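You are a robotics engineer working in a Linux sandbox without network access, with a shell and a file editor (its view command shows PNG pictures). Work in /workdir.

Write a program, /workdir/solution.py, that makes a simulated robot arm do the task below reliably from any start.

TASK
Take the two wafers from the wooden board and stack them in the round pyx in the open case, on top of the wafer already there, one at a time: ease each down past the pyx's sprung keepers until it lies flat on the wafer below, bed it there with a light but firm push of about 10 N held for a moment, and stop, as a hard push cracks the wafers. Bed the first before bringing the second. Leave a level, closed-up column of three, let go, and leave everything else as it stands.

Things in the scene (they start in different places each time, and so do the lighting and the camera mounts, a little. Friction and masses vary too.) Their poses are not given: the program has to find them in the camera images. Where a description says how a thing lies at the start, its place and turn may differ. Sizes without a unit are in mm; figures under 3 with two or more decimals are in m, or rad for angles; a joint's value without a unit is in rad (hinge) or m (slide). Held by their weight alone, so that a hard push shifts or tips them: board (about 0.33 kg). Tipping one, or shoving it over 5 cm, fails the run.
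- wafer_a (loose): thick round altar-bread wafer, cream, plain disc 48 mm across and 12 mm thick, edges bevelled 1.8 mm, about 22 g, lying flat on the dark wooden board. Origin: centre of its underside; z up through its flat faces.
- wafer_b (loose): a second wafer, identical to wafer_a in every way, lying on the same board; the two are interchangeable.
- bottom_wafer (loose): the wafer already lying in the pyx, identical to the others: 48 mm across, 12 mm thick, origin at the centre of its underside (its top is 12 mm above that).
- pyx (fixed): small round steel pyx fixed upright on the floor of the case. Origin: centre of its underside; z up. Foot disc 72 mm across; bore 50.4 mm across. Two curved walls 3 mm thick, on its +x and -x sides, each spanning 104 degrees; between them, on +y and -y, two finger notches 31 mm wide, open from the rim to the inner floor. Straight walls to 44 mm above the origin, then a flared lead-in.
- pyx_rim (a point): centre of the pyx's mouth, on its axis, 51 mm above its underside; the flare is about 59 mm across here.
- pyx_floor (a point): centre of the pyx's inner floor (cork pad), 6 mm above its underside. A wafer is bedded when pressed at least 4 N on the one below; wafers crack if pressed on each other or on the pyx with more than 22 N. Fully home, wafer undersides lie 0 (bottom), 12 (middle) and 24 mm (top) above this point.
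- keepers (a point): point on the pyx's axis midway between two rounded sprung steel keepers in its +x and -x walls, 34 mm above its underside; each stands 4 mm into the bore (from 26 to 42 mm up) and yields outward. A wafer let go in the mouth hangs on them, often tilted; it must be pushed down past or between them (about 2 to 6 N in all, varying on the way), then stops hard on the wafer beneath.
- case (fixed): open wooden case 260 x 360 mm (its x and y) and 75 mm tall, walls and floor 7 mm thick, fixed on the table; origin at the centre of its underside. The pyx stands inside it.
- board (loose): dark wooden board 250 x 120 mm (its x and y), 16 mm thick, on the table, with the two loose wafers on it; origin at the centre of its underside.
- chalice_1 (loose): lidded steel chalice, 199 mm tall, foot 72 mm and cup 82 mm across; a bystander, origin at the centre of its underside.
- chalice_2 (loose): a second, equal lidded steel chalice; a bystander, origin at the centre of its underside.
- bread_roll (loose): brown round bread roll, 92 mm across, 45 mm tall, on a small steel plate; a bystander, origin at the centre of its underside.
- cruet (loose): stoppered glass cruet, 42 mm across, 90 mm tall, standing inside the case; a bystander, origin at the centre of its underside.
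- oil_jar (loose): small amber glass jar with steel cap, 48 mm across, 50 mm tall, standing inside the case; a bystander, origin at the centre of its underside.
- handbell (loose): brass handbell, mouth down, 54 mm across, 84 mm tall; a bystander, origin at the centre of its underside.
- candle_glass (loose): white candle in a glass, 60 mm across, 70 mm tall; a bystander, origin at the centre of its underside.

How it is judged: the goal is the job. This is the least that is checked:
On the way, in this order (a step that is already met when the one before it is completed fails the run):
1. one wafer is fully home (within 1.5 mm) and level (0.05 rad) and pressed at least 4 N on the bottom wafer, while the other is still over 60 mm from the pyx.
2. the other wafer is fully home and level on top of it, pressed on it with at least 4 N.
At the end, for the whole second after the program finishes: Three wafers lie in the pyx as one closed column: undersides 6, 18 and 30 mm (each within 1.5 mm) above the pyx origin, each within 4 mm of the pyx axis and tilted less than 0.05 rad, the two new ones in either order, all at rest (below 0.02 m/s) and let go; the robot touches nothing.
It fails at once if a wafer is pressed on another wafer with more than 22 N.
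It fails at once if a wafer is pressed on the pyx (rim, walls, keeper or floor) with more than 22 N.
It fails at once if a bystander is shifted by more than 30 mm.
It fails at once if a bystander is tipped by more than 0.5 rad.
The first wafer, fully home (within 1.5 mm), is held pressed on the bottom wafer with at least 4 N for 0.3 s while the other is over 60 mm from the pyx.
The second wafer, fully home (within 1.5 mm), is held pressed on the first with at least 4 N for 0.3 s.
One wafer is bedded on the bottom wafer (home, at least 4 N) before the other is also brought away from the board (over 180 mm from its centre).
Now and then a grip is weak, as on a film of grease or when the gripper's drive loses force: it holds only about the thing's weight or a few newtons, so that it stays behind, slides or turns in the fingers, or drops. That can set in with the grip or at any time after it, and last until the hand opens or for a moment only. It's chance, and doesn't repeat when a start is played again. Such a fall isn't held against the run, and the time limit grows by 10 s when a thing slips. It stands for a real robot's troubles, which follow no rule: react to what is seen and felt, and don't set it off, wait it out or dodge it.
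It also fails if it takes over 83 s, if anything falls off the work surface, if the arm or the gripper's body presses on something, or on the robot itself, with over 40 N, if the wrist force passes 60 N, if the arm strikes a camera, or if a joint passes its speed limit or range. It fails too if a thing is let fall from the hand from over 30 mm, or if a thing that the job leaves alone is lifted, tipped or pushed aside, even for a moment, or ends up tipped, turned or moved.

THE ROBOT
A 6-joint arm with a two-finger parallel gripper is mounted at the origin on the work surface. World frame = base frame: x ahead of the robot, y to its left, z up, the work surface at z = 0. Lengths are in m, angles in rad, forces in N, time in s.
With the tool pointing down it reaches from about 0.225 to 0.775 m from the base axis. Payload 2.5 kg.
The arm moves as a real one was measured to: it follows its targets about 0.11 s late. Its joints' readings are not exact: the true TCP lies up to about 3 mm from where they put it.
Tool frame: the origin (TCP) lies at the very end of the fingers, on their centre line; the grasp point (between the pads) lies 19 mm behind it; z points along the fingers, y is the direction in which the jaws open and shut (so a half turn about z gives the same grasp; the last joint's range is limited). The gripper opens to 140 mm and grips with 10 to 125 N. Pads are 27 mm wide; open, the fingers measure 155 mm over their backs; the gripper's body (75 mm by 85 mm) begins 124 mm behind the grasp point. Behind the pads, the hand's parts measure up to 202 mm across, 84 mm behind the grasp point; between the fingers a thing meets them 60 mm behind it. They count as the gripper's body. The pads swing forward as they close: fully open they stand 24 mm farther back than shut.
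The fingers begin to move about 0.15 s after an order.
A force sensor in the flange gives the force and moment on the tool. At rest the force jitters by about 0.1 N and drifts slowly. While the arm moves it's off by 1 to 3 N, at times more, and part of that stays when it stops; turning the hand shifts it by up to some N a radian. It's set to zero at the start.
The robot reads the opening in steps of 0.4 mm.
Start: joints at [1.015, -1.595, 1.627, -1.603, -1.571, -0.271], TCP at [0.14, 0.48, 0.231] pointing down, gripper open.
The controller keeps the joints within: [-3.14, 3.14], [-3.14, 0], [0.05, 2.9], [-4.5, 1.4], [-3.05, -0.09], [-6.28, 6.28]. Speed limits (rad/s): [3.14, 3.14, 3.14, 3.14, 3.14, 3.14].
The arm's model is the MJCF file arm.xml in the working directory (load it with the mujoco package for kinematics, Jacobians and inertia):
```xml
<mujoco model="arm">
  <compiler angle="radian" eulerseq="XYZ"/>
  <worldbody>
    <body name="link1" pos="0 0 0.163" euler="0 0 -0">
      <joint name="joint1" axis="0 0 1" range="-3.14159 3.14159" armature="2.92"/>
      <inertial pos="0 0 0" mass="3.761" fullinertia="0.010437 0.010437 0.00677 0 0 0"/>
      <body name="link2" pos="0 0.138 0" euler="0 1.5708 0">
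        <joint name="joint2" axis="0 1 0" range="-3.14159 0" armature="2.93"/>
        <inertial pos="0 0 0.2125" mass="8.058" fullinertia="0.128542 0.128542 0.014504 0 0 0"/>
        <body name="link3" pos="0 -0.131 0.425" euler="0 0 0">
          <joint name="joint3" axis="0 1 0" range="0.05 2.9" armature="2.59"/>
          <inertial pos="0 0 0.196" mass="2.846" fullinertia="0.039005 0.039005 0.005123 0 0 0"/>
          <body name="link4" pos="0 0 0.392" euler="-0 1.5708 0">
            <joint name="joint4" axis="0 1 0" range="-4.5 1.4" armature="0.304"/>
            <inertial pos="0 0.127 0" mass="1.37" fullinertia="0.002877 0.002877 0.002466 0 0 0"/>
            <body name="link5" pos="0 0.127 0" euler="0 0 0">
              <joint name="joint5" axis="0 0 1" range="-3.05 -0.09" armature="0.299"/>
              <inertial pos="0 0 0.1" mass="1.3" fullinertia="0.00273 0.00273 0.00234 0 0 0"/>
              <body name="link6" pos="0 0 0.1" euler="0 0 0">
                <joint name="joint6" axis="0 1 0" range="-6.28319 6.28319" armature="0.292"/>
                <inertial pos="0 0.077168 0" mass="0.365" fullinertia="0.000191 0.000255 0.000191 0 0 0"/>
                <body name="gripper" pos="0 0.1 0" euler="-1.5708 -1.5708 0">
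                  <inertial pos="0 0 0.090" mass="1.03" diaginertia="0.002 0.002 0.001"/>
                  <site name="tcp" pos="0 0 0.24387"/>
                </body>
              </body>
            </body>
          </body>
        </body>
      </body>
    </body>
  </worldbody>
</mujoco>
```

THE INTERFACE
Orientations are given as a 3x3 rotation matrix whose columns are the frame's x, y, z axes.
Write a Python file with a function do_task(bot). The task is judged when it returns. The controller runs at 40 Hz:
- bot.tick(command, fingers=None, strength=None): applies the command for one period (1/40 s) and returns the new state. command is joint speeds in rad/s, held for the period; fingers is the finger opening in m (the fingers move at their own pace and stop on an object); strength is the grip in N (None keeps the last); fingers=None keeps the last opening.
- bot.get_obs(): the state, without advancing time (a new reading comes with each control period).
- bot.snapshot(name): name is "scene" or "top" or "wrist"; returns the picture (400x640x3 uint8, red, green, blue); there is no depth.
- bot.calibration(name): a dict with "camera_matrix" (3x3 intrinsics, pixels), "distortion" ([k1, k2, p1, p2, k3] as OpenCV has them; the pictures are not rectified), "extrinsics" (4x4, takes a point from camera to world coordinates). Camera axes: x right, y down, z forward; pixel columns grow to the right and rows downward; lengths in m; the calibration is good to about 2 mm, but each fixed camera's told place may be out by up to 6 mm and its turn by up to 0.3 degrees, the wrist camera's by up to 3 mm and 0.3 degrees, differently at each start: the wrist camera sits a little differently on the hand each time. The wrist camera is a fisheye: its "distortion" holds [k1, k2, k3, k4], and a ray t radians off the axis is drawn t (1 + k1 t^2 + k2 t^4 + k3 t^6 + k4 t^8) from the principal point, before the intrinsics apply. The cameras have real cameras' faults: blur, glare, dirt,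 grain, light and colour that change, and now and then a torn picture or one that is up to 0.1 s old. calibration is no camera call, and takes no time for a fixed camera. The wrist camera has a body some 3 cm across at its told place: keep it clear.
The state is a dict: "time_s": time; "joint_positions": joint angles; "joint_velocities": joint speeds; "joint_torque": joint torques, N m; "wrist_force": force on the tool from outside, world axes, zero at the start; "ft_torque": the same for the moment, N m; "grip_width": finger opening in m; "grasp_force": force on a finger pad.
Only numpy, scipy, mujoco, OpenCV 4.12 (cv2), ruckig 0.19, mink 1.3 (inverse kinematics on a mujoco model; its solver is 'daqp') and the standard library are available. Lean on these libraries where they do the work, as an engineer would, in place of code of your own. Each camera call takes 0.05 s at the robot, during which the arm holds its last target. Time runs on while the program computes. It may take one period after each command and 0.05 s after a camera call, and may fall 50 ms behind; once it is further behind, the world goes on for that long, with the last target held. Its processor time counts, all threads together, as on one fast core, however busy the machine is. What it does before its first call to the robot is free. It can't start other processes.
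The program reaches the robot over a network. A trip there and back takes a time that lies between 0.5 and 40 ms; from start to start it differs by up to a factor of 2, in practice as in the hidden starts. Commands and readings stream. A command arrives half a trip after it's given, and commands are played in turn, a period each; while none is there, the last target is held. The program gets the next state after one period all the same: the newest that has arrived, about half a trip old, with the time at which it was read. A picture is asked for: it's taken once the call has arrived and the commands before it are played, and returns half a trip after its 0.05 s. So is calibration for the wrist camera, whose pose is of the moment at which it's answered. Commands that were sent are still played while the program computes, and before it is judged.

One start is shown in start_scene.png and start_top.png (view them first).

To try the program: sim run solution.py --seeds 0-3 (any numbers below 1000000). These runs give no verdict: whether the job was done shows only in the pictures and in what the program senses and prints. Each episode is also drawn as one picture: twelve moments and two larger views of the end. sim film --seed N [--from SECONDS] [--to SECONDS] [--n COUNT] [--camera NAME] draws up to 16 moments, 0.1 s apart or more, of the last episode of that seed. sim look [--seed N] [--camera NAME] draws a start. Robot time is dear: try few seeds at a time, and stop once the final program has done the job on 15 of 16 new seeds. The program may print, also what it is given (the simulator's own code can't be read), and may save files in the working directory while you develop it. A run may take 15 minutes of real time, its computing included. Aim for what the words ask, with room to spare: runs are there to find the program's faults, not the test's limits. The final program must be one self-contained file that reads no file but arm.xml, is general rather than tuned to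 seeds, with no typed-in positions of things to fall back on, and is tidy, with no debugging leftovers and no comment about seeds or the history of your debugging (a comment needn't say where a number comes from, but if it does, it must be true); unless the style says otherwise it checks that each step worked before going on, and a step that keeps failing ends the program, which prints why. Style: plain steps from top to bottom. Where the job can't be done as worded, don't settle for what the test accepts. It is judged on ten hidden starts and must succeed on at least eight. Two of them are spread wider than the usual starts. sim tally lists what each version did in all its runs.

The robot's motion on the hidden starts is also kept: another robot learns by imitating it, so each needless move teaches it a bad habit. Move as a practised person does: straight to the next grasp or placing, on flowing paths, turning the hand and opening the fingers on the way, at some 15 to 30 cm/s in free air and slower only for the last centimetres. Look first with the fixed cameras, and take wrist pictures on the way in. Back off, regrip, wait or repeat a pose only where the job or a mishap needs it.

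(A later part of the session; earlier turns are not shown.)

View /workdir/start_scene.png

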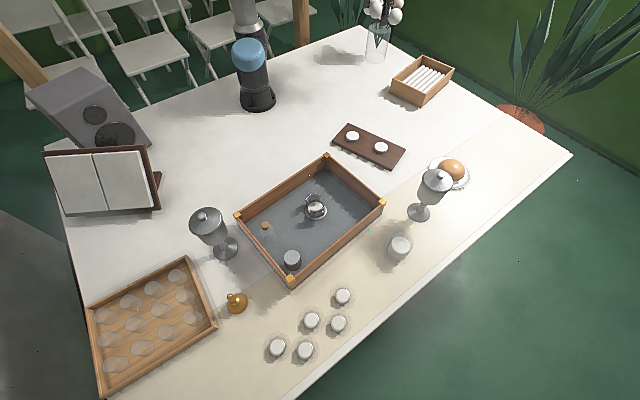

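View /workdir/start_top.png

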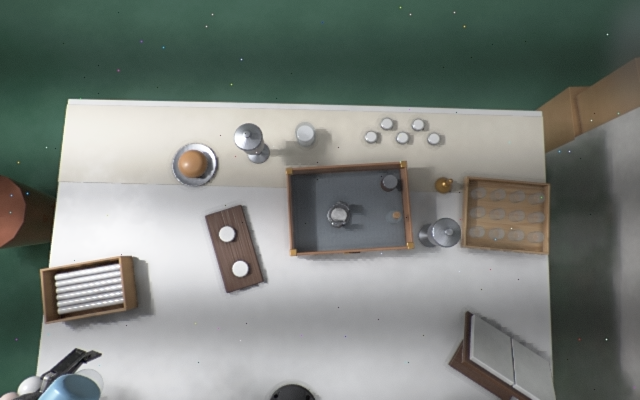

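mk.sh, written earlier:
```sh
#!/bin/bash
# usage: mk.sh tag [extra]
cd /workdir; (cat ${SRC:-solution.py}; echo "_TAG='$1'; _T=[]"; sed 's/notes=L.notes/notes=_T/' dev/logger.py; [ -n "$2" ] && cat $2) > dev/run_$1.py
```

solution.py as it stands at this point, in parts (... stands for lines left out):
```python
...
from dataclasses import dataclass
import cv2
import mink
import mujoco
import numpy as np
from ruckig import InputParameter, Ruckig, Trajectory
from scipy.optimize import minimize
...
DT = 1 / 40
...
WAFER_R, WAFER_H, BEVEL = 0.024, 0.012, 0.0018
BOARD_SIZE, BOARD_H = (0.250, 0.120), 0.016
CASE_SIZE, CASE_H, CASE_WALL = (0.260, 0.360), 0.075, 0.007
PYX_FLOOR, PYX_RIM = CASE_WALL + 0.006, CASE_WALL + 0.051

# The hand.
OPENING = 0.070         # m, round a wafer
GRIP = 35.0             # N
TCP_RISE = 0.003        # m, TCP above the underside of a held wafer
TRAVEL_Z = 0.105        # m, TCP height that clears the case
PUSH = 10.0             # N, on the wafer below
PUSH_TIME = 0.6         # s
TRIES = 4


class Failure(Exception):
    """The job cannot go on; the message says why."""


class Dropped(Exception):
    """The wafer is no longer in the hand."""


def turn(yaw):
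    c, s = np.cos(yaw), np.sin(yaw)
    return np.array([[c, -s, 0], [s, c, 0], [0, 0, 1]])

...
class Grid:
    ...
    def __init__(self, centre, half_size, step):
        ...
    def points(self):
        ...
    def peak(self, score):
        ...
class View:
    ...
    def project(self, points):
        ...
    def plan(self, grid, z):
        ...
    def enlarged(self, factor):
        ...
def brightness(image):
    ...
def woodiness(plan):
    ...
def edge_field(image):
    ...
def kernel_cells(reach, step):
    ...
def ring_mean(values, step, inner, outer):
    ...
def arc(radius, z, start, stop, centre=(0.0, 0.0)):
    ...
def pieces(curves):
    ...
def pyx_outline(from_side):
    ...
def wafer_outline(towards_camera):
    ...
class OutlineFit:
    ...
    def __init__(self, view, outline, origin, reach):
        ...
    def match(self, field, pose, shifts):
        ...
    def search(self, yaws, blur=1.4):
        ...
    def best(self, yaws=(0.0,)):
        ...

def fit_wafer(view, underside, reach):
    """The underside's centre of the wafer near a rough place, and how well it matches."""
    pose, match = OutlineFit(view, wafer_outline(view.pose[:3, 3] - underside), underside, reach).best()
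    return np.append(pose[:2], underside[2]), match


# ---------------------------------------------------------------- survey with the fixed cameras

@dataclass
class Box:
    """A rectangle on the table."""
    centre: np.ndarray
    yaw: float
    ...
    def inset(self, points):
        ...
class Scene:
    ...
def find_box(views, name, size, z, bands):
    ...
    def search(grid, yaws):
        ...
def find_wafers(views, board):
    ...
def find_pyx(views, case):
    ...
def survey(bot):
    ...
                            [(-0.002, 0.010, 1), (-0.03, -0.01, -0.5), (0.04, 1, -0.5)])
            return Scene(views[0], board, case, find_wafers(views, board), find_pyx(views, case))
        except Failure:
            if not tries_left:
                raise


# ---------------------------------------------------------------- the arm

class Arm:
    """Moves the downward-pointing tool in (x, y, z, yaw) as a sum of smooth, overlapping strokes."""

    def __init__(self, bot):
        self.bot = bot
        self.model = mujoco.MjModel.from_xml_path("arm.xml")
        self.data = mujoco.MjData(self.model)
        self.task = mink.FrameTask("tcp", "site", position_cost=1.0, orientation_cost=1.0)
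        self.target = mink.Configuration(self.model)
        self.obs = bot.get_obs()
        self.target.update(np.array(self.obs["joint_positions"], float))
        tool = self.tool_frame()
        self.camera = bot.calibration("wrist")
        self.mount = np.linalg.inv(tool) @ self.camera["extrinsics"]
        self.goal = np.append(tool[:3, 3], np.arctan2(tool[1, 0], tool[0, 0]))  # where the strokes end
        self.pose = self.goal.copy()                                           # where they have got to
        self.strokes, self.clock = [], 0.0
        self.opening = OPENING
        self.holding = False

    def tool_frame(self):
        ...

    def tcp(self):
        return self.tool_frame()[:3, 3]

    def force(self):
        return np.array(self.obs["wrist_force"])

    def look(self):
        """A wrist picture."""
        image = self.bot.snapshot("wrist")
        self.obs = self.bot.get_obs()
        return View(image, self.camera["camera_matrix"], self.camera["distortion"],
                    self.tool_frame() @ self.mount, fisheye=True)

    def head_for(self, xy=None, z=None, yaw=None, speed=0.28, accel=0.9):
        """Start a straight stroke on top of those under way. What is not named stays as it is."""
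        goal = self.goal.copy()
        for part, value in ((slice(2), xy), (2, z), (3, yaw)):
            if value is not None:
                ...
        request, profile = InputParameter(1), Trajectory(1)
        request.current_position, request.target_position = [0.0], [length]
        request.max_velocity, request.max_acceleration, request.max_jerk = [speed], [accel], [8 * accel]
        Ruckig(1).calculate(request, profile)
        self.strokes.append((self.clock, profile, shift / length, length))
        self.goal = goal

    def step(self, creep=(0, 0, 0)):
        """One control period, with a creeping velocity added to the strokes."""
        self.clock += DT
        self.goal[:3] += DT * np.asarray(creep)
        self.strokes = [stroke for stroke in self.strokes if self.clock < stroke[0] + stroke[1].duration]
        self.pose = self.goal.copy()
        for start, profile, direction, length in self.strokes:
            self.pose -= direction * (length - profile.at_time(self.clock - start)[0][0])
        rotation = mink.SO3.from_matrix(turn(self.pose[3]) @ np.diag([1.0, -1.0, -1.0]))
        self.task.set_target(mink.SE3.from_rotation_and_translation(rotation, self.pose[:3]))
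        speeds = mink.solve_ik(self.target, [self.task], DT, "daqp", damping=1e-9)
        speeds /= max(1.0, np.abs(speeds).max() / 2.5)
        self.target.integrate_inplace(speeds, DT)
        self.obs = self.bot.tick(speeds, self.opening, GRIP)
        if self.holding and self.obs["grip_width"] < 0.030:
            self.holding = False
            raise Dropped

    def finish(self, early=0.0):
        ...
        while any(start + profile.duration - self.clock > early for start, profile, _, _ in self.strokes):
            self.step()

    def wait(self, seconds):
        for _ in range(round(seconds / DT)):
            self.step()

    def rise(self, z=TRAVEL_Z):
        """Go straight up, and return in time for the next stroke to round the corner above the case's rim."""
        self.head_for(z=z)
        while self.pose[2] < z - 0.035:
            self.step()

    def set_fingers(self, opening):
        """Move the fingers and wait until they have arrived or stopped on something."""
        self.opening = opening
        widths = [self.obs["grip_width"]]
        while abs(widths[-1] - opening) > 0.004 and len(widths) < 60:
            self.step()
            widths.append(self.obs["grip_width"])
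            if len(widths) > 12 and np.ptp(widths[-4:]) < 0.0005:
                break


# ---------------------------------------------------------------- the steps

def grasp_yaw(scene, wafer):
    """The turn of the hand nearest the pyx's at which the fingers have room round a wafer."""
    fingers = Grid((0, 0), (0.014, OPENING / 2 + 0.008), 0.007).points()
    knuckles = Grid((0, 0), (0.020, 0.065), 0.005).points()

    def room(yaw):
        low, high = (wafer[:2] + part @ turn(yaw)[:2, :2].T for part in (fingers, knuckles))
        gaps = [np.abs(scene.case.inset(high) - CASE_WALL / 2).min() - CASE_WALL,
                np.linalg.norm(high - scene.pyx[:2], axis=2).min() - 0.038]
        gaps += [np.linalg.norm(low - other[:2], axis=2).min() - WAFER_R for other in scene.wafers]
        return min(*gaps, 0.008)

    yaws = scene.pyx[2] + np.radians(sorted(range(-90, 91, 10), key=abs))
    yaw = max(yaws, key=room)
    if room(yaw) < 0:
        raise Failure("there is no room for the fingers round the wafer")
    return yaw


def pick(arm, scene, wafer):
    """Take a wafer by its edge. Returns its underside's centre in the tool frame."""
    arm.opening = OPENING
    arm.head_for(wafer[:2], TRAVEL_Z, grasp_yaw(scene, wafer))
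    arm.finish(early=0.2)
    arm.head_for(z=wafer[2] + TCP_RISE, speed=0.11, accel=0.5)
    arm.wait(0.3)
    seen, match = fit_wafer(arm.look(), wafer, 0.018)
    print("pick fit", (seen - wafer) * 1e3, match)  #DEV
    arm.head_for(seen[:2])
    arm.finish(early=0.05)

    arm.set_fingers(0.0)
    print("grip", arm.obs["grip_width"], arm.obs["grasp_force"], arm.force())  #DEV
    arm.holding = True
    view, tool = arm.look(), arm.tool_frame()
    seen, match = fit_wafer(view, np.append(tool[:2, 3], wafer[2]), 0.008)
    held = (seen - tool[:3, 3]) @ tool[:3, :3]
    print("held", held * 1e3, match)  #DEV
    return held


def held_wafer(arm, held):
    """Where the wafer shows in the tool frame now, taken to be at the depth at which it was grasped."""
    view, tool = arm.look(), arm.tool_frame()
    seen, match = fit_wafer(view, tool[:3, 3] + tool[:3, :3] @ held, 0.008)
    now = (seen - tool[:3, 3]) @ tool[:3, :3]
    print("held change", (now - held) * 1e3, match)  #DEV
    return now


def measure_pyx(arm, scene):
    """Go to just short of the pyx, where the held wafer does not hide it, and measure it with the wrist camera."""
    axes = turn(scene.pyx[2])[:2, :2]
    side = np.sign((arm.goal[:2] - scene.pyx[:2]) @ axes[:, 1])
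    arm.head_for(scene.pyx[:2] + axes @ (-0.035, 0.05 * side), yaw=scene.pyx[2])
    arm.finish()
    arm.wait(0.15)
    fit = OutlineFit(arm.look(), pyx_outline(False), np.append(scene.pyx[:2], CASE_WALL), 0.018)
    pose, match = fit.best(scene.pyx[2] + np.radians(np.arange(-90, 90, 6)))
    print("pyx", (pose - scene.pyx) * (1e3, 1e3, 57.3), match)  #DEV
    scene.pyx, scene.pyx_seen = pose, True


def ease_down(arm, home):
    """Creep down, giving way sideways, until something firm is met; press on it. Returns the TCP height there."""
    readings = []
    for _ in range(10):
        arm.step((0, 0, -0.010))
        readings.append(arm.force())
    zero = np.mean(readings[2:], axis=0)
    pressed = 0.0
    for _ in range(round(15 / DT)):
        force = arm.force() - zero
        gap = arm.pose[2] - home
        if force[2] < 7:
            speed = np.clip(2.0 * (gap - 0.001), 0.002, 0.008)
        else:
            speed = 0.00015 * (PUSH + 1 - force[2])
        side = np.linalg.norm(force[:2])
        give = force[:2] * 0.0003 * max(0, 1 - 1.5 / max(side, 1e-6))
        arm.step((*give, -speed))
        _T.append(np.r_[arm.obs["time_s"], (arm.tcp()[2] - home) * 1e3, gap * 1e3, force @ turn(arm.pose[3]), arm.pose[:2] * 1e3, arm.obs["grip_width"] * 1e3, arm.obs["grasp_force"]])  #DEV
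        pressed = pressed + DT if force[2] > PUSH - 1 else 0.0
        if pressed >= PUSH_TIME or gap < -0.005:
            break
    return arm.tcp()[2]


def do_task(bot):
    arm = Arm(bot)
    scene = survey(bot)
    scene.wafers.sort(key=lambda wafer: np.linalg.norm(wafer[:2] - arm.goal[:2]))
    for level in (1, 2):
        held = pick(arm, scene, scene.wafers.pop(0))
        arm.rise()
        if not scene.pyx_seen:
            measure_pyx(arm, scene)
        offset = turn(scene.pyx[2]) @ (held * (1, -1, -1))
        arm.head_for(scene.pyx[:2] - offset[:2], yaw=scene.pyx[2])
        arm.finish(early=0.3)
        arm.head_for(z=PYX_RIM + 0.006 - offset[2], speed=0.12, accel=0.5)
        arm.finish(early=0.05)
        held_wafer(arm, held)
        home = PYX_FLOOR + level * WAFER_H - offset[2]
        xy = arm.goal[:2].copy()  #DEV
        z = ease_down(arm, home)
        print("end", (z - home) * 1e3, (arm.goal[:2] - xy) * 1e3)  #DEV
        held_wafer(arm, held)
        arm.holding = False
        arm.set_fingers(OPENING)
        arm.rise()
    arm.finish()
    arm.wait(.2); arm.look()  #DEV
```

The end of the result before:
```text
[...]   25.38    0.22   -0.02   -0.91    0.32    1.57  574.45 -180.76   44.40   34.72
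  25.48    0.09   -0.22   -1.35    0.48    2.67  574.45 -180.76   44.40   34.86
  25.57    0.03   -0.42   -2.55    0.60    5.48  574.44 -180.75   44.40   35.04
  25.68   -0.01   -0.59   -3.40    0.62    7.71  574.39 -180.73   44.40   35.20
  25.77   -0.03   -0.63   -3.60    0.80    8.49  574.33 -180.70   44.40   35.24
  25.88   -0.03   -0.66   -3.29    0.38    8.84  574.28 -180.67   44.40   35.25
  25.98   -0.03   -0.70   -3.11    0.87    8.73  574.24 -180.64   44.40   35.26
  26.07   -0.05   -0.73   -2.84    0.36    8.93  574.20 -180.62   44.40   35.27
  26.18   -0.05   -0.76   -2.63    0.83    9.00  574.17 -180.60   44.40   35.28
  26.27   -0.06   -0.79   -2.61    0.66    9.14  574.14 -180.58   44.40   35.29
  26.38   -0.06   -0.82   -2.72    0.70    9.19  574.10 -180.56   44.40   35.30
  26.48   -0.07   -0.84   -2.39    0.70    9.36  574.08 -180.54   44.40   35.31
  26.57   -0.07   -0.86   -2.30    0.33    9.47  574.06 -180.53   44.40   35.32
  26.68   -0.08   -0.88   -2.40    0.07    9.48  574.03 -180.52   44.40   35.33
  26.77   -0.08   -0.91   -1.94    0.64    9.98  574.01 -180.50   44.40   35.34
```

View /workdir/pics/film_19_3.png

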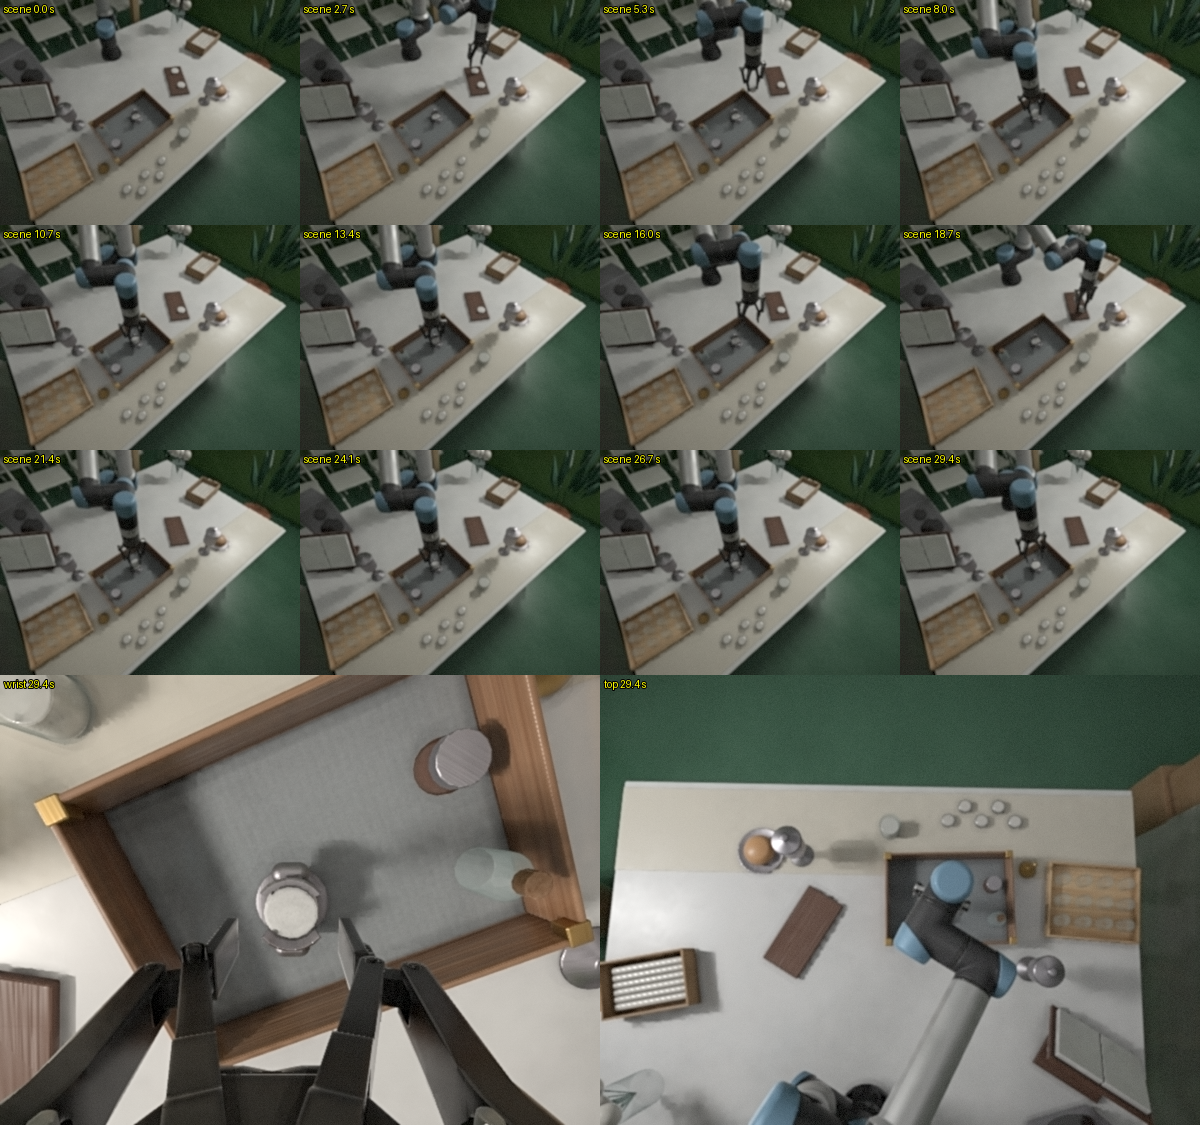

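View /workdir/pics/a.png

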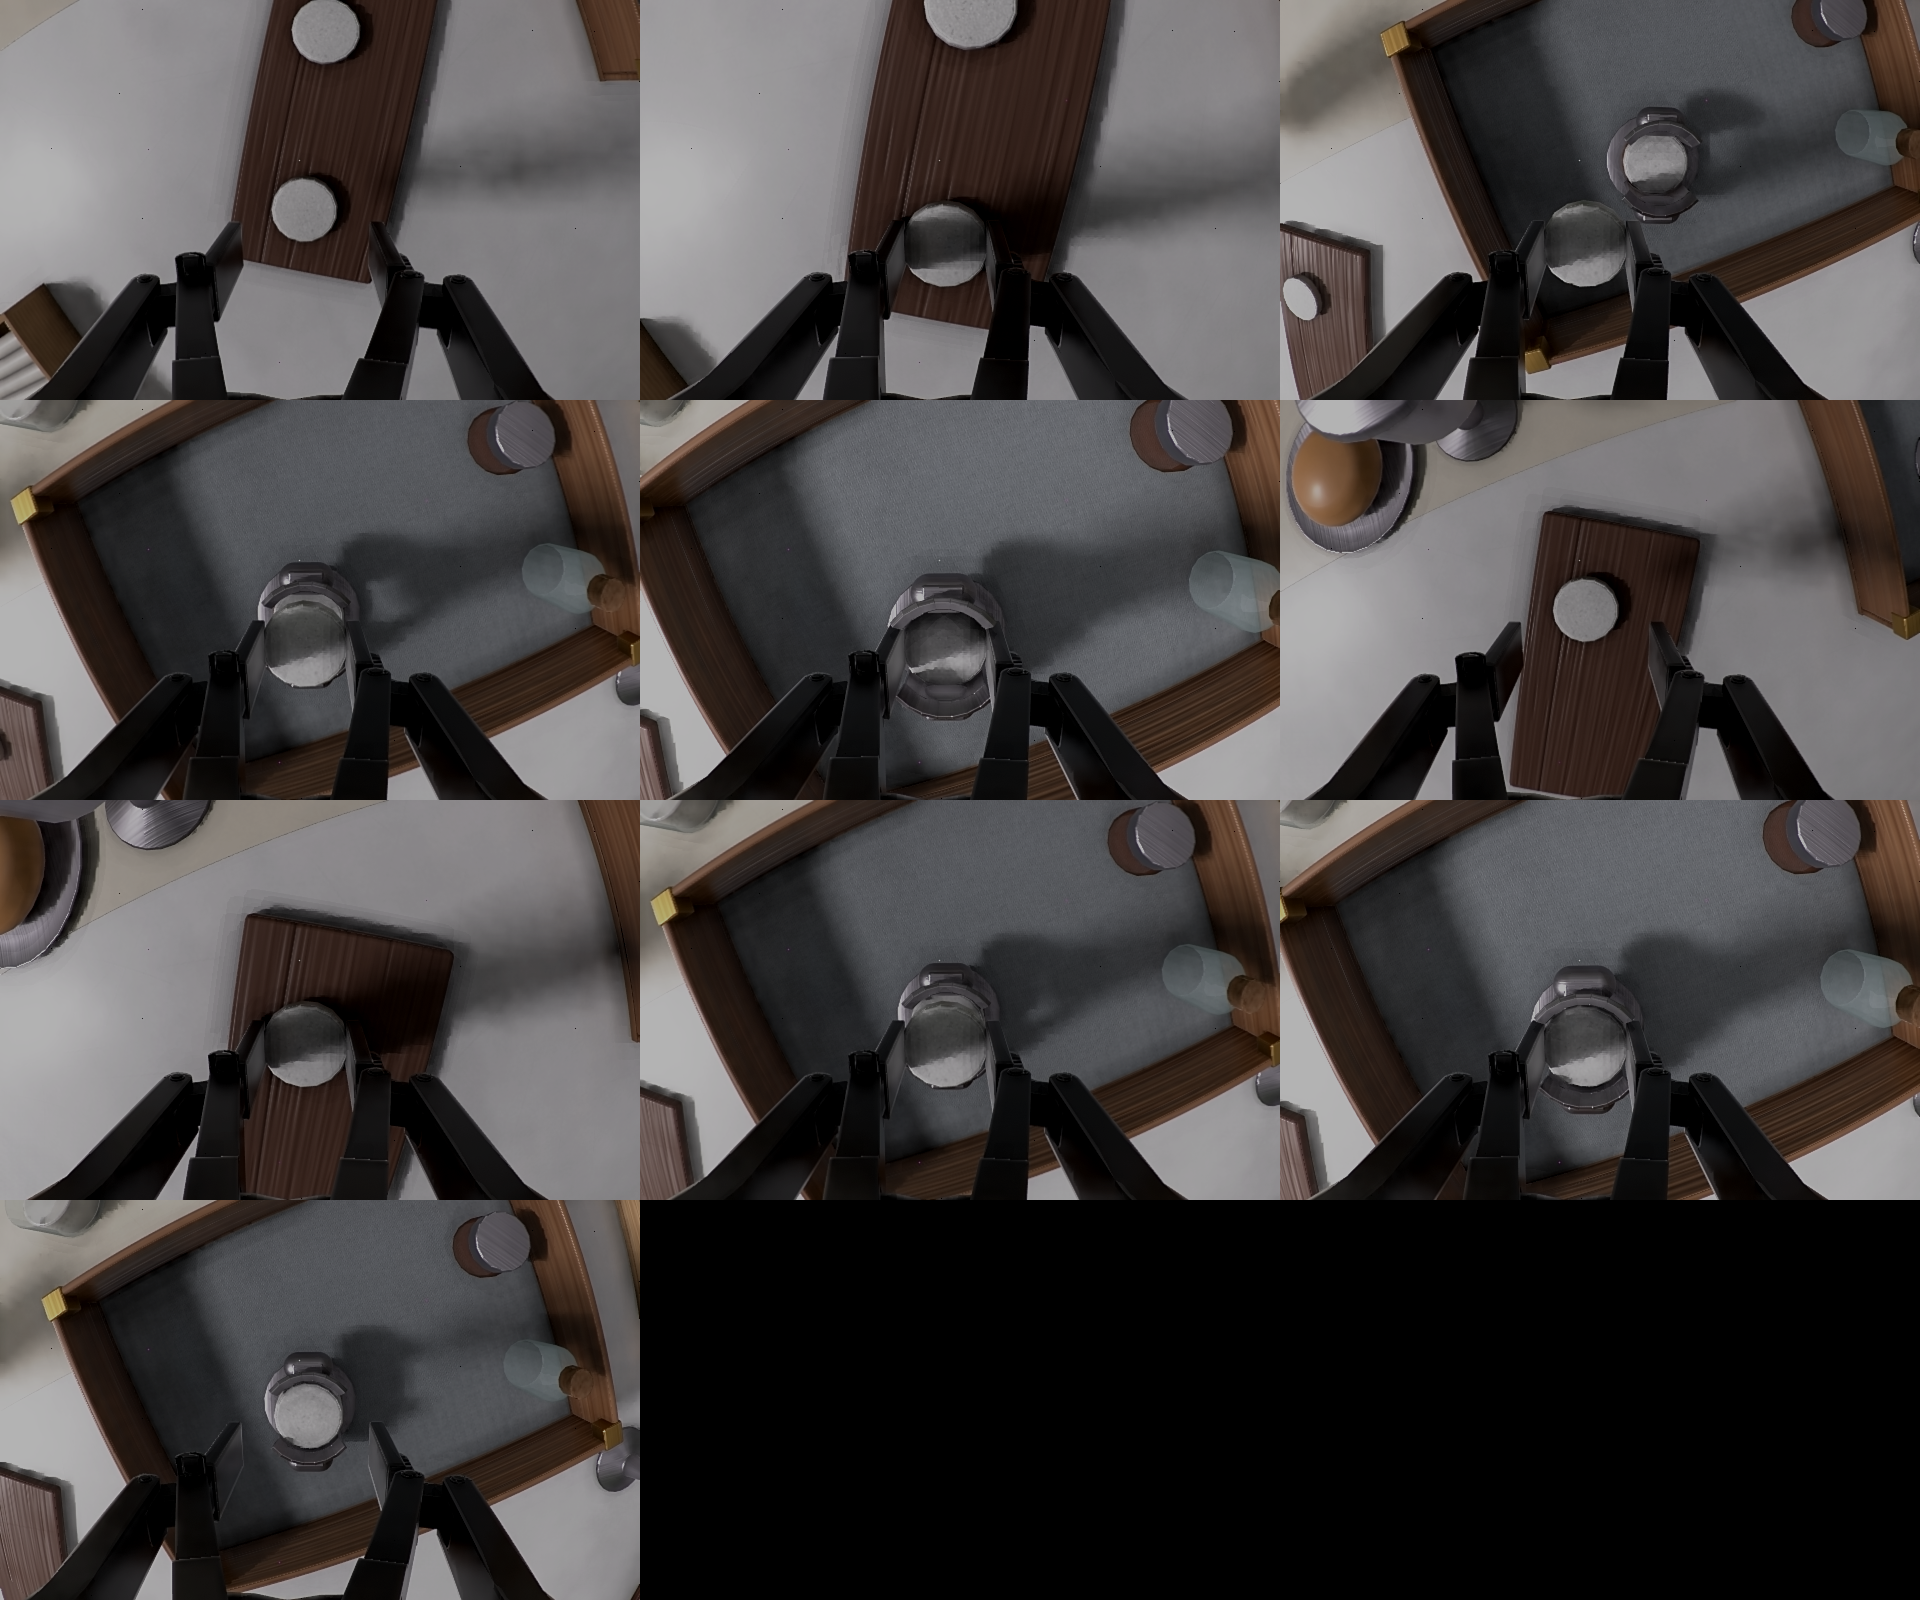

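```bash
cd /workdir; python - <<'E'
s=open("solution.py").read()
s=s[:s.index("# ---------------------------------------------------------------- the steps")]
def rep(a,b):
    global s
    assert s.count(a)==1,a
    s=s.replace(a,b)
rep('''class Dropped(Exception):
    """The wafer is no longer in the hand."""''','''class Lost(Exception):
    """The wafer is not where it should be and has to be found again."""''')
rep('''            self.holding = False
            raise Dropped''','''            raise Lost("the wafer slipped out of the fingers")''')
rep('''PUSH = 10.0             # N, on the wafer below
''','''EASE_SPEED = 0.015      # m/s, past the keepers
WARY_SPEED = 0.005      # m/s, slow enough to meet a hard stop anywhere
PUSH = 10.0             # N, on the wafer below
''')
rep('''        self.strokes, self.clock = [], 0.0
''','''        self.velocity = np.zeros(4)
        self.strokes, self.clock = [], 0.0
''')
rep('''    def step(self, creep=(0, 0, 0)):''','''    def step(self, creep=(0, 0, 0, 0)):''')
rep('''        self.goal[:3] += DT * np.asarray(creep)''','''        self.goal += DT * np.asarray(creep)''')
rep('''        self.pose = self.goal.copy()
        for start, profile, direction, length in self.strokes:
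            self.pose -= direction * (length - profile.at_time(self.clock - start)[0][0])
''','''        pose = self.goal.copy()
        for start, profile, direction, length in self.strokes:
            pose -= direction * (length - profile.at_time(self.clock - start)[0][0])
        self.pose, self.velocity = pose, (pose - self.pose) / DT
''')
rep('''    def rise(self, z=TRAVEL_Z):
        """Go straight up, and return in time for the next stroke to round the corner above the case's rim."""
        self.head_for(z=z)
        while self.pose[2] < z - 0.035:
            self.step()
''','''    def brake(self):
        """Give up the strokes under way and come smoothly to rest."""
        self.strokes, self.goal, velocity = [], self.pose.copy(), self.velocity
        for share in np.linspace(1, 0, 9)[1:]:
            self.step(share * velocity)

    def rise(self):
        """Go straight up, and return in time for the next stroke to round the corner."""
        self.head_for(z=TRAVEL_Z)
        while self.pose[2] < TRAVEL_Z - 0.045:
            self.step()
''')
rep('''    def look(self):
        """A wrist picture."""
        image = self.bot.snapshot("wrist")
        self.obs = self.bot.get_obs()
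        return View(image, self.camera["camera_matrix"], self.camera["distortion"],
                    self.tool_frame() @ self.mount, fisheye=True)
''','''    def sight(self, find, least_match):
        """What find(view) makes of a wrist picture, or None if three pictures in a row match too poorly."""
        for _ in range(3):
            image = self.bot.snapshot("wrist")
            self.obs = self.bot.get_obs()
            found, match = find(View(image, self.camera["camera_matrix"], self.camera["distortion"],
                                     self.tool_frame() @ self.mount, fisheye=True))
            print("  %.1f sight %.2f/%.2f" % (self.obs["time_s"], match, least_match), found)  #DEV
            if match >= least_match:
                return found
        return None
''')
rep('''# ---------------------------------------------------------------- survey with the fixed cameras''','''def fit_pyx(view, rough):
    """The pyx's (x, y, yaw) near a rough one, and how well it matches."""
    fit = OutlineFit(view, pyx_outline(from_side=False), np.append(rough[:2], CASE_WALL), 0.018)
    return fit.best(rough[2] + np.radians(np.arange(-90, 90, 6)))


# ---------------------------------------------------------------- finding the things''')
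rep('''# ---------------------------------------------------------------- the arm''','''def roundness(plan, step):
    """How well the edges follow a circle of a wafer's size round every cell."""
    cells = kernel_cells(WAFER_R + step, step)
    ring = np.clip(1 - np.abs(np.linalg.norm(cells, axis=2) - WAFER_R) / step, 0, 1)
    normal, field = 2 * np.arctan2(cells[..., 1], cells[..., 0]), edge_field(plan)
    return (cv2.filter2D(field[..., 0], -1, ring * np.cos(normal))
            + cv2.filter2D(field[..., 1], -1, ring * np.sin(normal))) / ring.sum()


def find_stray_wafer(view, scene):
    """The underside of a disc, on the board, case floor or table, that is none of the known ones; and its match."""
    grid = Grid(view.pose[:2, 3], 0.33, 0.0015)
    cells = grid.points()
    on_board, in_case = scene.board.inset(cells) > 0, scene.case.inset(cells) > 0
    before = cv2.dilate(roundness(scene.top.plan(grid, 0.04), grid.step), np.ones((21, 21)))
    possible = np.linalg.norm(cells - scene.pyx[:2], axis=2) > 0.05
    possible &= np.abs(np.linalg.norm(cells, axis=2) - 0.5) < 0.275
    for waiting in scene.wafers:
        possible &= np.linalg.norm(cells - waiting[:2], axis=2) > 0.03
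    found = []
    for z, region in ((BOARD_H, on_board), (CASE_WALL, in_case & (before < 0.45)),
                      (0.0, ~on_board & ~in_case & (before < 0.45))):
        score = roundness(view.plan(grid, z + WAFER_H - BEVEL), grid.step) * (region & possible)
        place, value = grid.peak(score)
        if value > 0.25:
            found.append(fit_wafer(view, np.append(place, z), 0.004))
    return max(found, key=lambda item: item[1], default=(None, 0.0))


# ---------------------------------------------------------------- the arm''')
s+='''# ---------------------------------------------------------------- the steps

def grasp_yaw(scene, wafer):
    """The turn of the hand nearest the pyx's at which the fingers have room round a wafer."""
    tips = Grid((0, 0), (0.014, OPENING / 2 + 0.007), 0.007).points()
    knuckles = Grid((0, 0), (0.015, 0.065), 0.005).points()

    def room(yaw):
        low, high = (wafer[:2] + part @ turn(yaw)[:2, :2].T for part in (tips, knuckles))
        gaps = [np.abs(scene.case.inset(high) - CASE_WALL / 2).min() - CASE_WALL,
                np.linalg.norm(high - scene.pyx[:2], axis=2).min() - 0.042]
        gaps += [np.linalg.norm(low - other[:2], axis=2).min() - WAFER_R for other in scene.wafers]
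        if wafer[2] < BOARD_H:
            gaps.append(-scene.board.inset(low).max())
        return min(*gaps, 0.010)

    return max(scene.pyx[2] + np.radians(sorted(range(-90, 91, 5), key=abs)), key=room)


def feel_down(arm, z):
    """Lower the open fingers slowly to a height, stopping short if they touch something."""
    zero = arm.force()
    while arm.pose[2] > z:
        arm.step((0, 0, -0.012, 0))
        if arm.force()[2] - zero[2] > 5:
            arm.head_for(z=arm.tcp()[2] + 0.004)
            arm.finish()
            return


def sight_held(arm, held):
    """Where a wafer shows in the tool frame, if it is at the depth of the guess `held`; None if it does not show."""
    def find(view):
        tool = arm.tool_frame()
        seen, match = fit_wafer(view, tool[:3, 3] + tool[:3, :3] @ held, 0.008)
        return (seen - tool[:3, 3]) @ tool[:3, :3], match

    return arm.sight(find, 0.35)


def pick(arm, scene, wafer, stray):
    """Take a wafer by its edge and lift it. Returns the centre of its underside in the tool frame."""
    arm.opening = OPENING
    arm.head_for(wafer[:2], TRAVEL_Z, grasp_yaw(scene, wafer))
    arm.finish(early=0.2)
    arm.head_for(z=wafer[2] + (0.025 if stray else TCP_RISE), speed=0.11, accel=0.5)
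    arm.wait(0.3)
    seen = arm.sight(lambda view: fit_wafer(view, wafer, 0.018), 0.35 if stray else 0.45)
    if seen is None:
        raise Lost("the wafer is not under the hand")
    arm.head_for(seen[:2])
    arm.finish(early=0.05)
    if stray:
        feel_down(arm, wafer[2] + TCP_RISE)

    arm.set_fingers(0.0)
    print("  grip", arm.obs["grip_width"], arm.obs["grasp_force"], arm.force())  #DEV
    if abs(arm.obs["grip_width"] - 2 * WAFER_R) > 0.008:
        let_go(arm)
        raise Lost("the fingers did not close on the wafer")
    arm.holding = True
    centred = np.array([0, 0, arm.tcp()[2] - wafer[2]])
    held = sight_held(arm, centred)
    arm.rise()
    return centred if held is None else held


def measure_pyx(arm, scene):
    """Go to just short of the pyx, where the hand does not hide it, and measure it with the wrist camera."""
    for _ in range(TRIES):
        axes = turn(scene.pyx[2])[:2, :2]
        side = np.copysign(0.05, (arm.goal[:2] - scene.pyx[:2]) @ axes[:, 1])
        arm.head_for(scene.pyx[:2] + axes @ (-0.035, side), TRAVEL_Z, scene.pyx[2])
        arm.finish()
        arm.wait(0.15)
        seen = arm.sight(lambda view: fit_pyx(view, scene.pyx), 0.3)
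        if seen is None:
            break
        # The camera's mounting error cancels against the held wafer's only if the hand turns little after this.
        scene.pyx_seen = abs(seen[2] - scene.pyx[2]) < 0.35
        print("  pyx change", (seen - scene.pyx) * (1e3, 1e3, 57.3))  #DEV
        scene.pyx = seen
        if scene.pyx_seen:
            return
    raise Failure("the wrist camera cannot make out the pyx")


def bring_over_pyx(arm, scene, point):
    """Bring a point given in the tool frame to just above the pyx's mouth, the fingers in line with the notches."""
    if not scene.pyx_seen:
        measure_pyx(arm, scene)
    offset = turn(scene.pyx[2]) @ (point * (1, -1, -1))
    arm.head_for(scene.pyx[:2] - offset[:2], yaw=scene.pyx[2])
    arm.finish(early=0.3)
    arm.head_for(z=PYX_RIM + 0.008 - offset[2], speed=0.12, accel=0.5)
    arm.finish(early=0.1)


def ease_down(arm, home, margin, top_speed):
    """Creep down, giving way sideways, and hold the push on whatever stops the tool.

    A stop is expected with the TCP within `margin` of the height `home`. Returns how far above `home` the
    tool ended: less than -margin if it met nothing firm.
    """
    readings = []
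    for _ in range(12):
        arm.step((0, 0, -top_speed, 0))
        readings.append(arm.force())
    zero = np.mean(readings[5:], axis=0)

    drag, pressed = 0.0, 0.0  # the keepers' share of the force; how long the push has been held
    for _ in range(round(20 / DT)):
        force, above = arm.force() - zero, arm.tcp()[2] - home
        shortfall = PUSH + drag - force[2]
        pressed = pressed + DT if abs(shortfall) < 2 else 0.0
        if pressed >= PUSH_TIME or above < -margin:
            return above
        if np.linalg.norm(force) < 7:
            speed = np.clip(1.5 * (arm.pose[2] - home - margin), 0.003, top_speed)
            if above > margin:
                drag += 0.2 * (np.clip(force[2], -1, 3) - drag)
        else:
            speed = 0.0003 * shortfall
        give = 0.0003 * force[:2] * (1 - 1.5 / max(np.linalg.norm(force[:2]), 1.5))
        arm.step((*give, -speed, 0))
        _T.append(np.r_[arm.obs["time_s"], above * 1e3, (arm.pose[2] - home) * 1e3, force @ turn(arm.pose[3]), arm.pose[:2] * 1e3, arm.obs["grip_width"] * 1e3, arm.obs["grasp_force"], drag])  #DEV
    raise Failure("the push in the pyx does not settle")


def let_go(arm):
    arm.holding = False
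    arm.set_fingers(OPENING)
    if arm.obs["grip_width"] < 2 * WAFER_R + 0.004:
        raise Failure("the fingers do not open")


def insert(arm, scene, held, level, stray):
    """Ease the held wafer into the pyx, push and let go. Returns whether it was pushed at its proper depth."""
    home, margin = PYX_FLOOR + level * WAFER_H + held[2], 0.001
    for _ in range(TRIES):
        bring_over_pyx(arm, scene, held)
        now = sight_held(arm, held)
        sits_true = not stray and now is not None and np.linalg.norm(now - held) < 0.001
        above = ease_down(arm, home, margin, EASE_SPEED if sits_true else WARY_SPEED)
        print("  %.1f end" % arm.obs["time_s"], round(above * 1e3, 2), sits_true)  #DEV
        if arm.tcp()[2] - held[2] < PYX_RIM - 0.006:
            let_go(arm)
            return abs(above) <= margin
        print("The wafer caught on the pyx's rim; measuring again.")
        scene.pyx_seen = False
        arm.rise()
    raise Failure("the wafer does not enter the pyx")


def push_home(arm, scene, level):
    """Bed a wafer that lies loose in the pyx, with the shut fingertips."""
    home, margin = PYX_FLOOR + (level + 1) * WAFER_H, 0.004
    for _ in range(2):
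        arm.head_for(z=max(arm.goal[2], PYX_RIM + 0.025))
        arm.finish(early=0.1)
        arm.set_fingers(0.0)
        bring_over_pyx(arm, scene, np.zeros(3))
        above = ease_down(arm, home, margin, 2 * WARY_SPEED)
        print("  %.1f pushed" % arm.obs["time_s"], round(above * 1e3, 2))  #DEV
        if above < -margin:
            raise Lost("the wafer is not in the pyx")
        if above <= margin:
            return
    raise Failure("the wafer is jammed in the pyx")


def find_again(arm, scene):
    """Look for a lost wafer. Returns its underside, or None if it can only be in the pyx."""
    fell_in = arm.holding and np.linalg.norm(arm.tcp()[:2] - scene.pyx[:2]) < 0.006
    arm.holding = False
    arm.brake()
    if fell_in:
        return None
    arm.rise()
    arm.opening = OPENING
    here = arm.goal[:2].copy()
    behind = here - 0.10 * turn(arm.goal[3])[:2, 0]
    for xy, z in ((here, TRAVEL_Z), (behind, 0.22), (scene.board.centre, 0.22), (scene.case.centre, 0.22)):
        arm.head_for(xy, z)
        arm.finish()
        arm.wait(0.25)
        wafer = arm.sight(lambda view: find_stray_wafer(view, scene), 0.42)
        if wafer is not None:
            return wafer
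    return None


def stack_wafer(arm, scene, wafer, level):
    """Take one wafer to the pyx and bed it as the given level above the bottom wafer."""
    for attempt in range(TRIES):
        stray = attempt > 0
        try:
            if stray:
                wafer = find_again(arm, scene)
            if wafer is not None:
                held = pick(arm, scene, wafer, stray)
                if insert(arm, scene, held, level, stray):
                    return
                print("The wafer moved in the fingers; bedding it with the fingertips.")
            push_home(arm, scene, level)
            return
        except Lost as mishap:
            print(f"Wafer {level}: {mishap}.")
    raise Failure(f"wafer {level} was lost {TRIES} times")


def do_task(bot):
    arm = Arm(bot)
    try:
        scene = survey(bot)
        scene.wafers.sort(key=lambda wafer: np.linalg.norm(wafer[:2] - arm.goal[:2]))
        for level in (1, 2):
            stack_wafer(arm, scene, scene.wafers.pop(0), level)
            print(f"Wafer {level} is bedded.")
            arm.rise()
        arm.finish()
    except Failure as reason:
        print(f"Stopped: {reason}.")
        arm.holding = False
        arm.brake()
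'''
open("dev/sol_dev.py","w").write(s)
E
sed -i 's/${SRC:-solution.py}/${SRC:-dev\/sol_dev.py}/' dev/mk.sh; dev/mk.sh b; sim run dev/run_b.py --seeds 4-9
```

```text
seed 4: ran (24.47 s, 0.32 s of it while the program computed)
  peaks (forces smoothed over 0.04 s; joint_speed as a share of its limit): {'wrist_N': 10.78, 'joint_speed': 0.33}
  printed:
      2.2 sight 0.76/0.45 [0.4584 0.3773 0.016 ]
      grip 0.0444 34.094784257467836 [0.7185 4.0194 6.7867]
      3.4 sight 0.58/0.35 [-0.0013  0.002   0.0034]
      5.6 sight 0.60/0.30 [ 0.5801  0.0195 -0.5341]
      pyx change [ 5.1691 -2.0297 -0.6039]
      6.7 sight 0.56/0.35 [-0.0011  0.0013  0.0034]
      11.5 end -0.06 True
    Wafer 1 is bedded.
      14.2 sight 0.75/0.45 [0.5373 0.4336 0.016 ]
      grip 0.0444 34.23257648362778 [1.5652 3.0763 3.8385]
      15.4 sight 0.59/0.35 [-0.0007  0.002   0.0034]
      18.0 sight 0.55/0.35 [-0.0007  0.0022  0.0034]
      22.2 end -0.17 True
    Wafer 2 is bedded.
    log b_5041
seed 5: ran (24.1 s, 0.32 s of it while the program computed)
  peaks (forces smoothed over 0.04 s; joint_speed as a share of its limit): {'wrist_N': 11.21, 'joint_speed': 0.34}
  printed:
      2.3 sight 0.83/0.45 [0.3914 0.3696 0.016 ]
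      grip 0.0448 34.1641056429944 [ 2.191  -3.3831  4.652 ]
      3.5 sight 0.63/0.35 [-0.0016  0.0025  0.0033]
      5.7 sight 0.62/0.30 [ 0.4709 -0.0027 -0.5863]
      pyx change [ 3.1912 -3.3066  2.4059]
      6.8 sight 0.55/0.35 [-0.0011  0.0022  0.0033]
      11.5 end 0.04 True
    Wafer 1 is bedded.
      14.1 sight 0.82/0.45 [0.5249 0.3705 0.016 ]
      grip 0.0444 34.18829551083036 [ 2.0863 -2.7693  5.2978]
      15.3 sight 0.65/0.35 [-0.0011  0.0025  0.0034]
      17.8 sight 0.53/0.35 [-0.0011  0.0021  0.0034]
      21.9 end -0.03 True
    Wafer 2 is bedded.
    log b_4335
seed 6: ran (23.94 s, 0.33 s of it while the program computed)
  peaks (forces smoothed over 0.04 s; joint_speed as a share of its limit): {'wrist_N': 11.53, 'joint_speed': 0.21}
  printed:
      2.3 sight 0.68/0.45 [0.4124 0.2536 0.016 ]
      grip 0.0444 34.01645233039744 [ 0.4829 -5.2895  6.8653]
      3.5 sight 0.58/0.35 [-0.0015  0.002   0.0034]
      5.6 sight 0.50/0.30 [ 0.5963 -0.0542 -0.2248]
      pyx change [-1.4792 -2.583   5.1179]
      6.7 sight 0.55/0.35 [-0.0019  0.0018  0.0034]
      11.5 end -0.07 True
    Wafer 1 is bedded.
      13.9 sight 0.72/0.45 [0.525  0.2745 0.016 ]
      grip 0.0444 34.16171052027494 [ 0.519  -4.337   5.5361]
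      15.1 sight 0.58/0.35 [-0.0008  0.0026  0.0034]
      17.4 sight 0.58/0.35 [-0.0012  0.002   0.0034]
      21.7 end -0.12 True
    Wafer 2 is bedded.
    log b_7862
seed 7: ran (28.73 s, 0.33 s of it while the program computed)
  peaks (forces smoothed over 0.04 s; joint_speed as a share of its limit): {'wrist_N': 11.72, 'joint_speed': 0.2}
  printed:
      2.5 sight 0.79/0.45 [0.4189 0.1773 0.016 ]
      grip 0.0444 34.02738899399992 [-1.9859 -2.46    6.6668]
      3.7 sight 0.58/0.35 [-0.0011  0.0015  0.0033]
      5.6 sight 0.58/0.30 [ 0.5132 -0.1204  0.242 ]
      pyx change [ 2.4087 -3.1733  1.8632]
      6.7 sight 0.48/0.35 [-0.0006  0.0011  0.0033]
      11.5 end -0.1 True
    Wafer 1 is bedded.
      13.9 sight 0.78/0.45 [0.5401 0.1974 0.016 ]
      grip 0.0444 34.13647090201266 [-0.8823 -2.9732  4.9496]
      15.1 sight 0.59/0.35 [-0.0007  0.0013  0.0033]
      17.3 sight 0.49/0.35 [-0.0005  0.001   0.0033]
      21.1 end -1.07 True
    The wafer moved in the fingers; bedding it with the fingertips.
      26.8 pushed 0.63
    Wafer 2 is bedded.
    log b_7766
seed 8: ran (23.83 s, 0.33 s of it while the program computed)
  peaks (forces smoothed over 0.04 s; joint_speed as a share of its limit): {'wrist_N': 10.87, 'joint_speed': 0.19}
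  printed:
      2.1 sight 0.74/0.45 [0.373  0.3031 0.016 ]
      grip 0.0448 34.13551929719233 [-2.1089  5.148   5.1985]
      3.3 sight 0.53/0.35 [-0.0009  0.001   0.0033]
      5.5 sight 0.58/0.30 [ 0.5601 -0.0522 -0.0043]
      pyx change [-3.8261  0.1509 -0.2446]
      6.6 sight 0.51/0.35 [-0.0008  0.0003  0.0033]
      11.5 end -0.1 True
    Wafer 1 is bedded.
      13.9 sight 0.78/0.45 [0.4803 0.2824 0.016 ]
      grip 0.0444 34.16323921701405 [-2.6981  5.2491  4.3263]
      15.1 sight 0.53/0.35 [-0.0007  0.001   0.0033]
      17.5 sight 0.49/0.35 [-0.0003  0.0003  0.0033]
      21.6 end -0.09 True
    Wafer 2 is bedded.
    log b_7780
seed 9: ran (24.97 s, 0.33 s of it while the program computed)
  peaks (forces smoothed over 0.04 s; joint_speed as a share of its limit): {'wrist_N': 11.97, 'joint_speed': 0.21}
  printed:
      2.7 sight 0.79/0.45 [0.5106 0.1857 0.016 ]
      grip 0.0444 34.22077591708369 [-1.2413 -1.8865  3.7881]
      3.9 sight 0.62/0.35 [-0.0014  0.0033  0.0033]
      6.2 sight 0.53/0.30 [ 0.4644 -0.1963  0.583 ]
      pyx change [ 1.5477 -6.9628  3.4031]
      7.3 sight 0.53/0.35 [-0.0012  0.0031  0.0033]
      12.1 end -0.02 True
    Wafer 1 is bedded.
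      14.8 sight 0.79/0.45 [0.6095 0.2033 0.016 ]
      grip 0.0444 34.200619492912665 [-1.9002 -1.4145  3.876 ]
      16.0 sight 0.63/0.35 [-0.0018  0.0031  0.0034]
      18.6 sight 0.53/0.35 [-0.0014  0.0033  0.0034]
      22.7 end -0.08 True
    Wafer 2 is bedded.
    log b_7012
seed 4 drawn, picture: /workdir/pics/film_25_4.png
seed 5 drawn, picture: /workdir/pics/film_25_5.png
seed 6 drawn, picture: /workdir/pics/film_25_6.png
seed 7 drawn, picture: /workdir/pics/film_25_7.png
seed 8 drawn, picture: /workdir/pics/film_25_8.png
seed 9 drawn, picture: /workdir/pics/film_25_9.png
6 run
```

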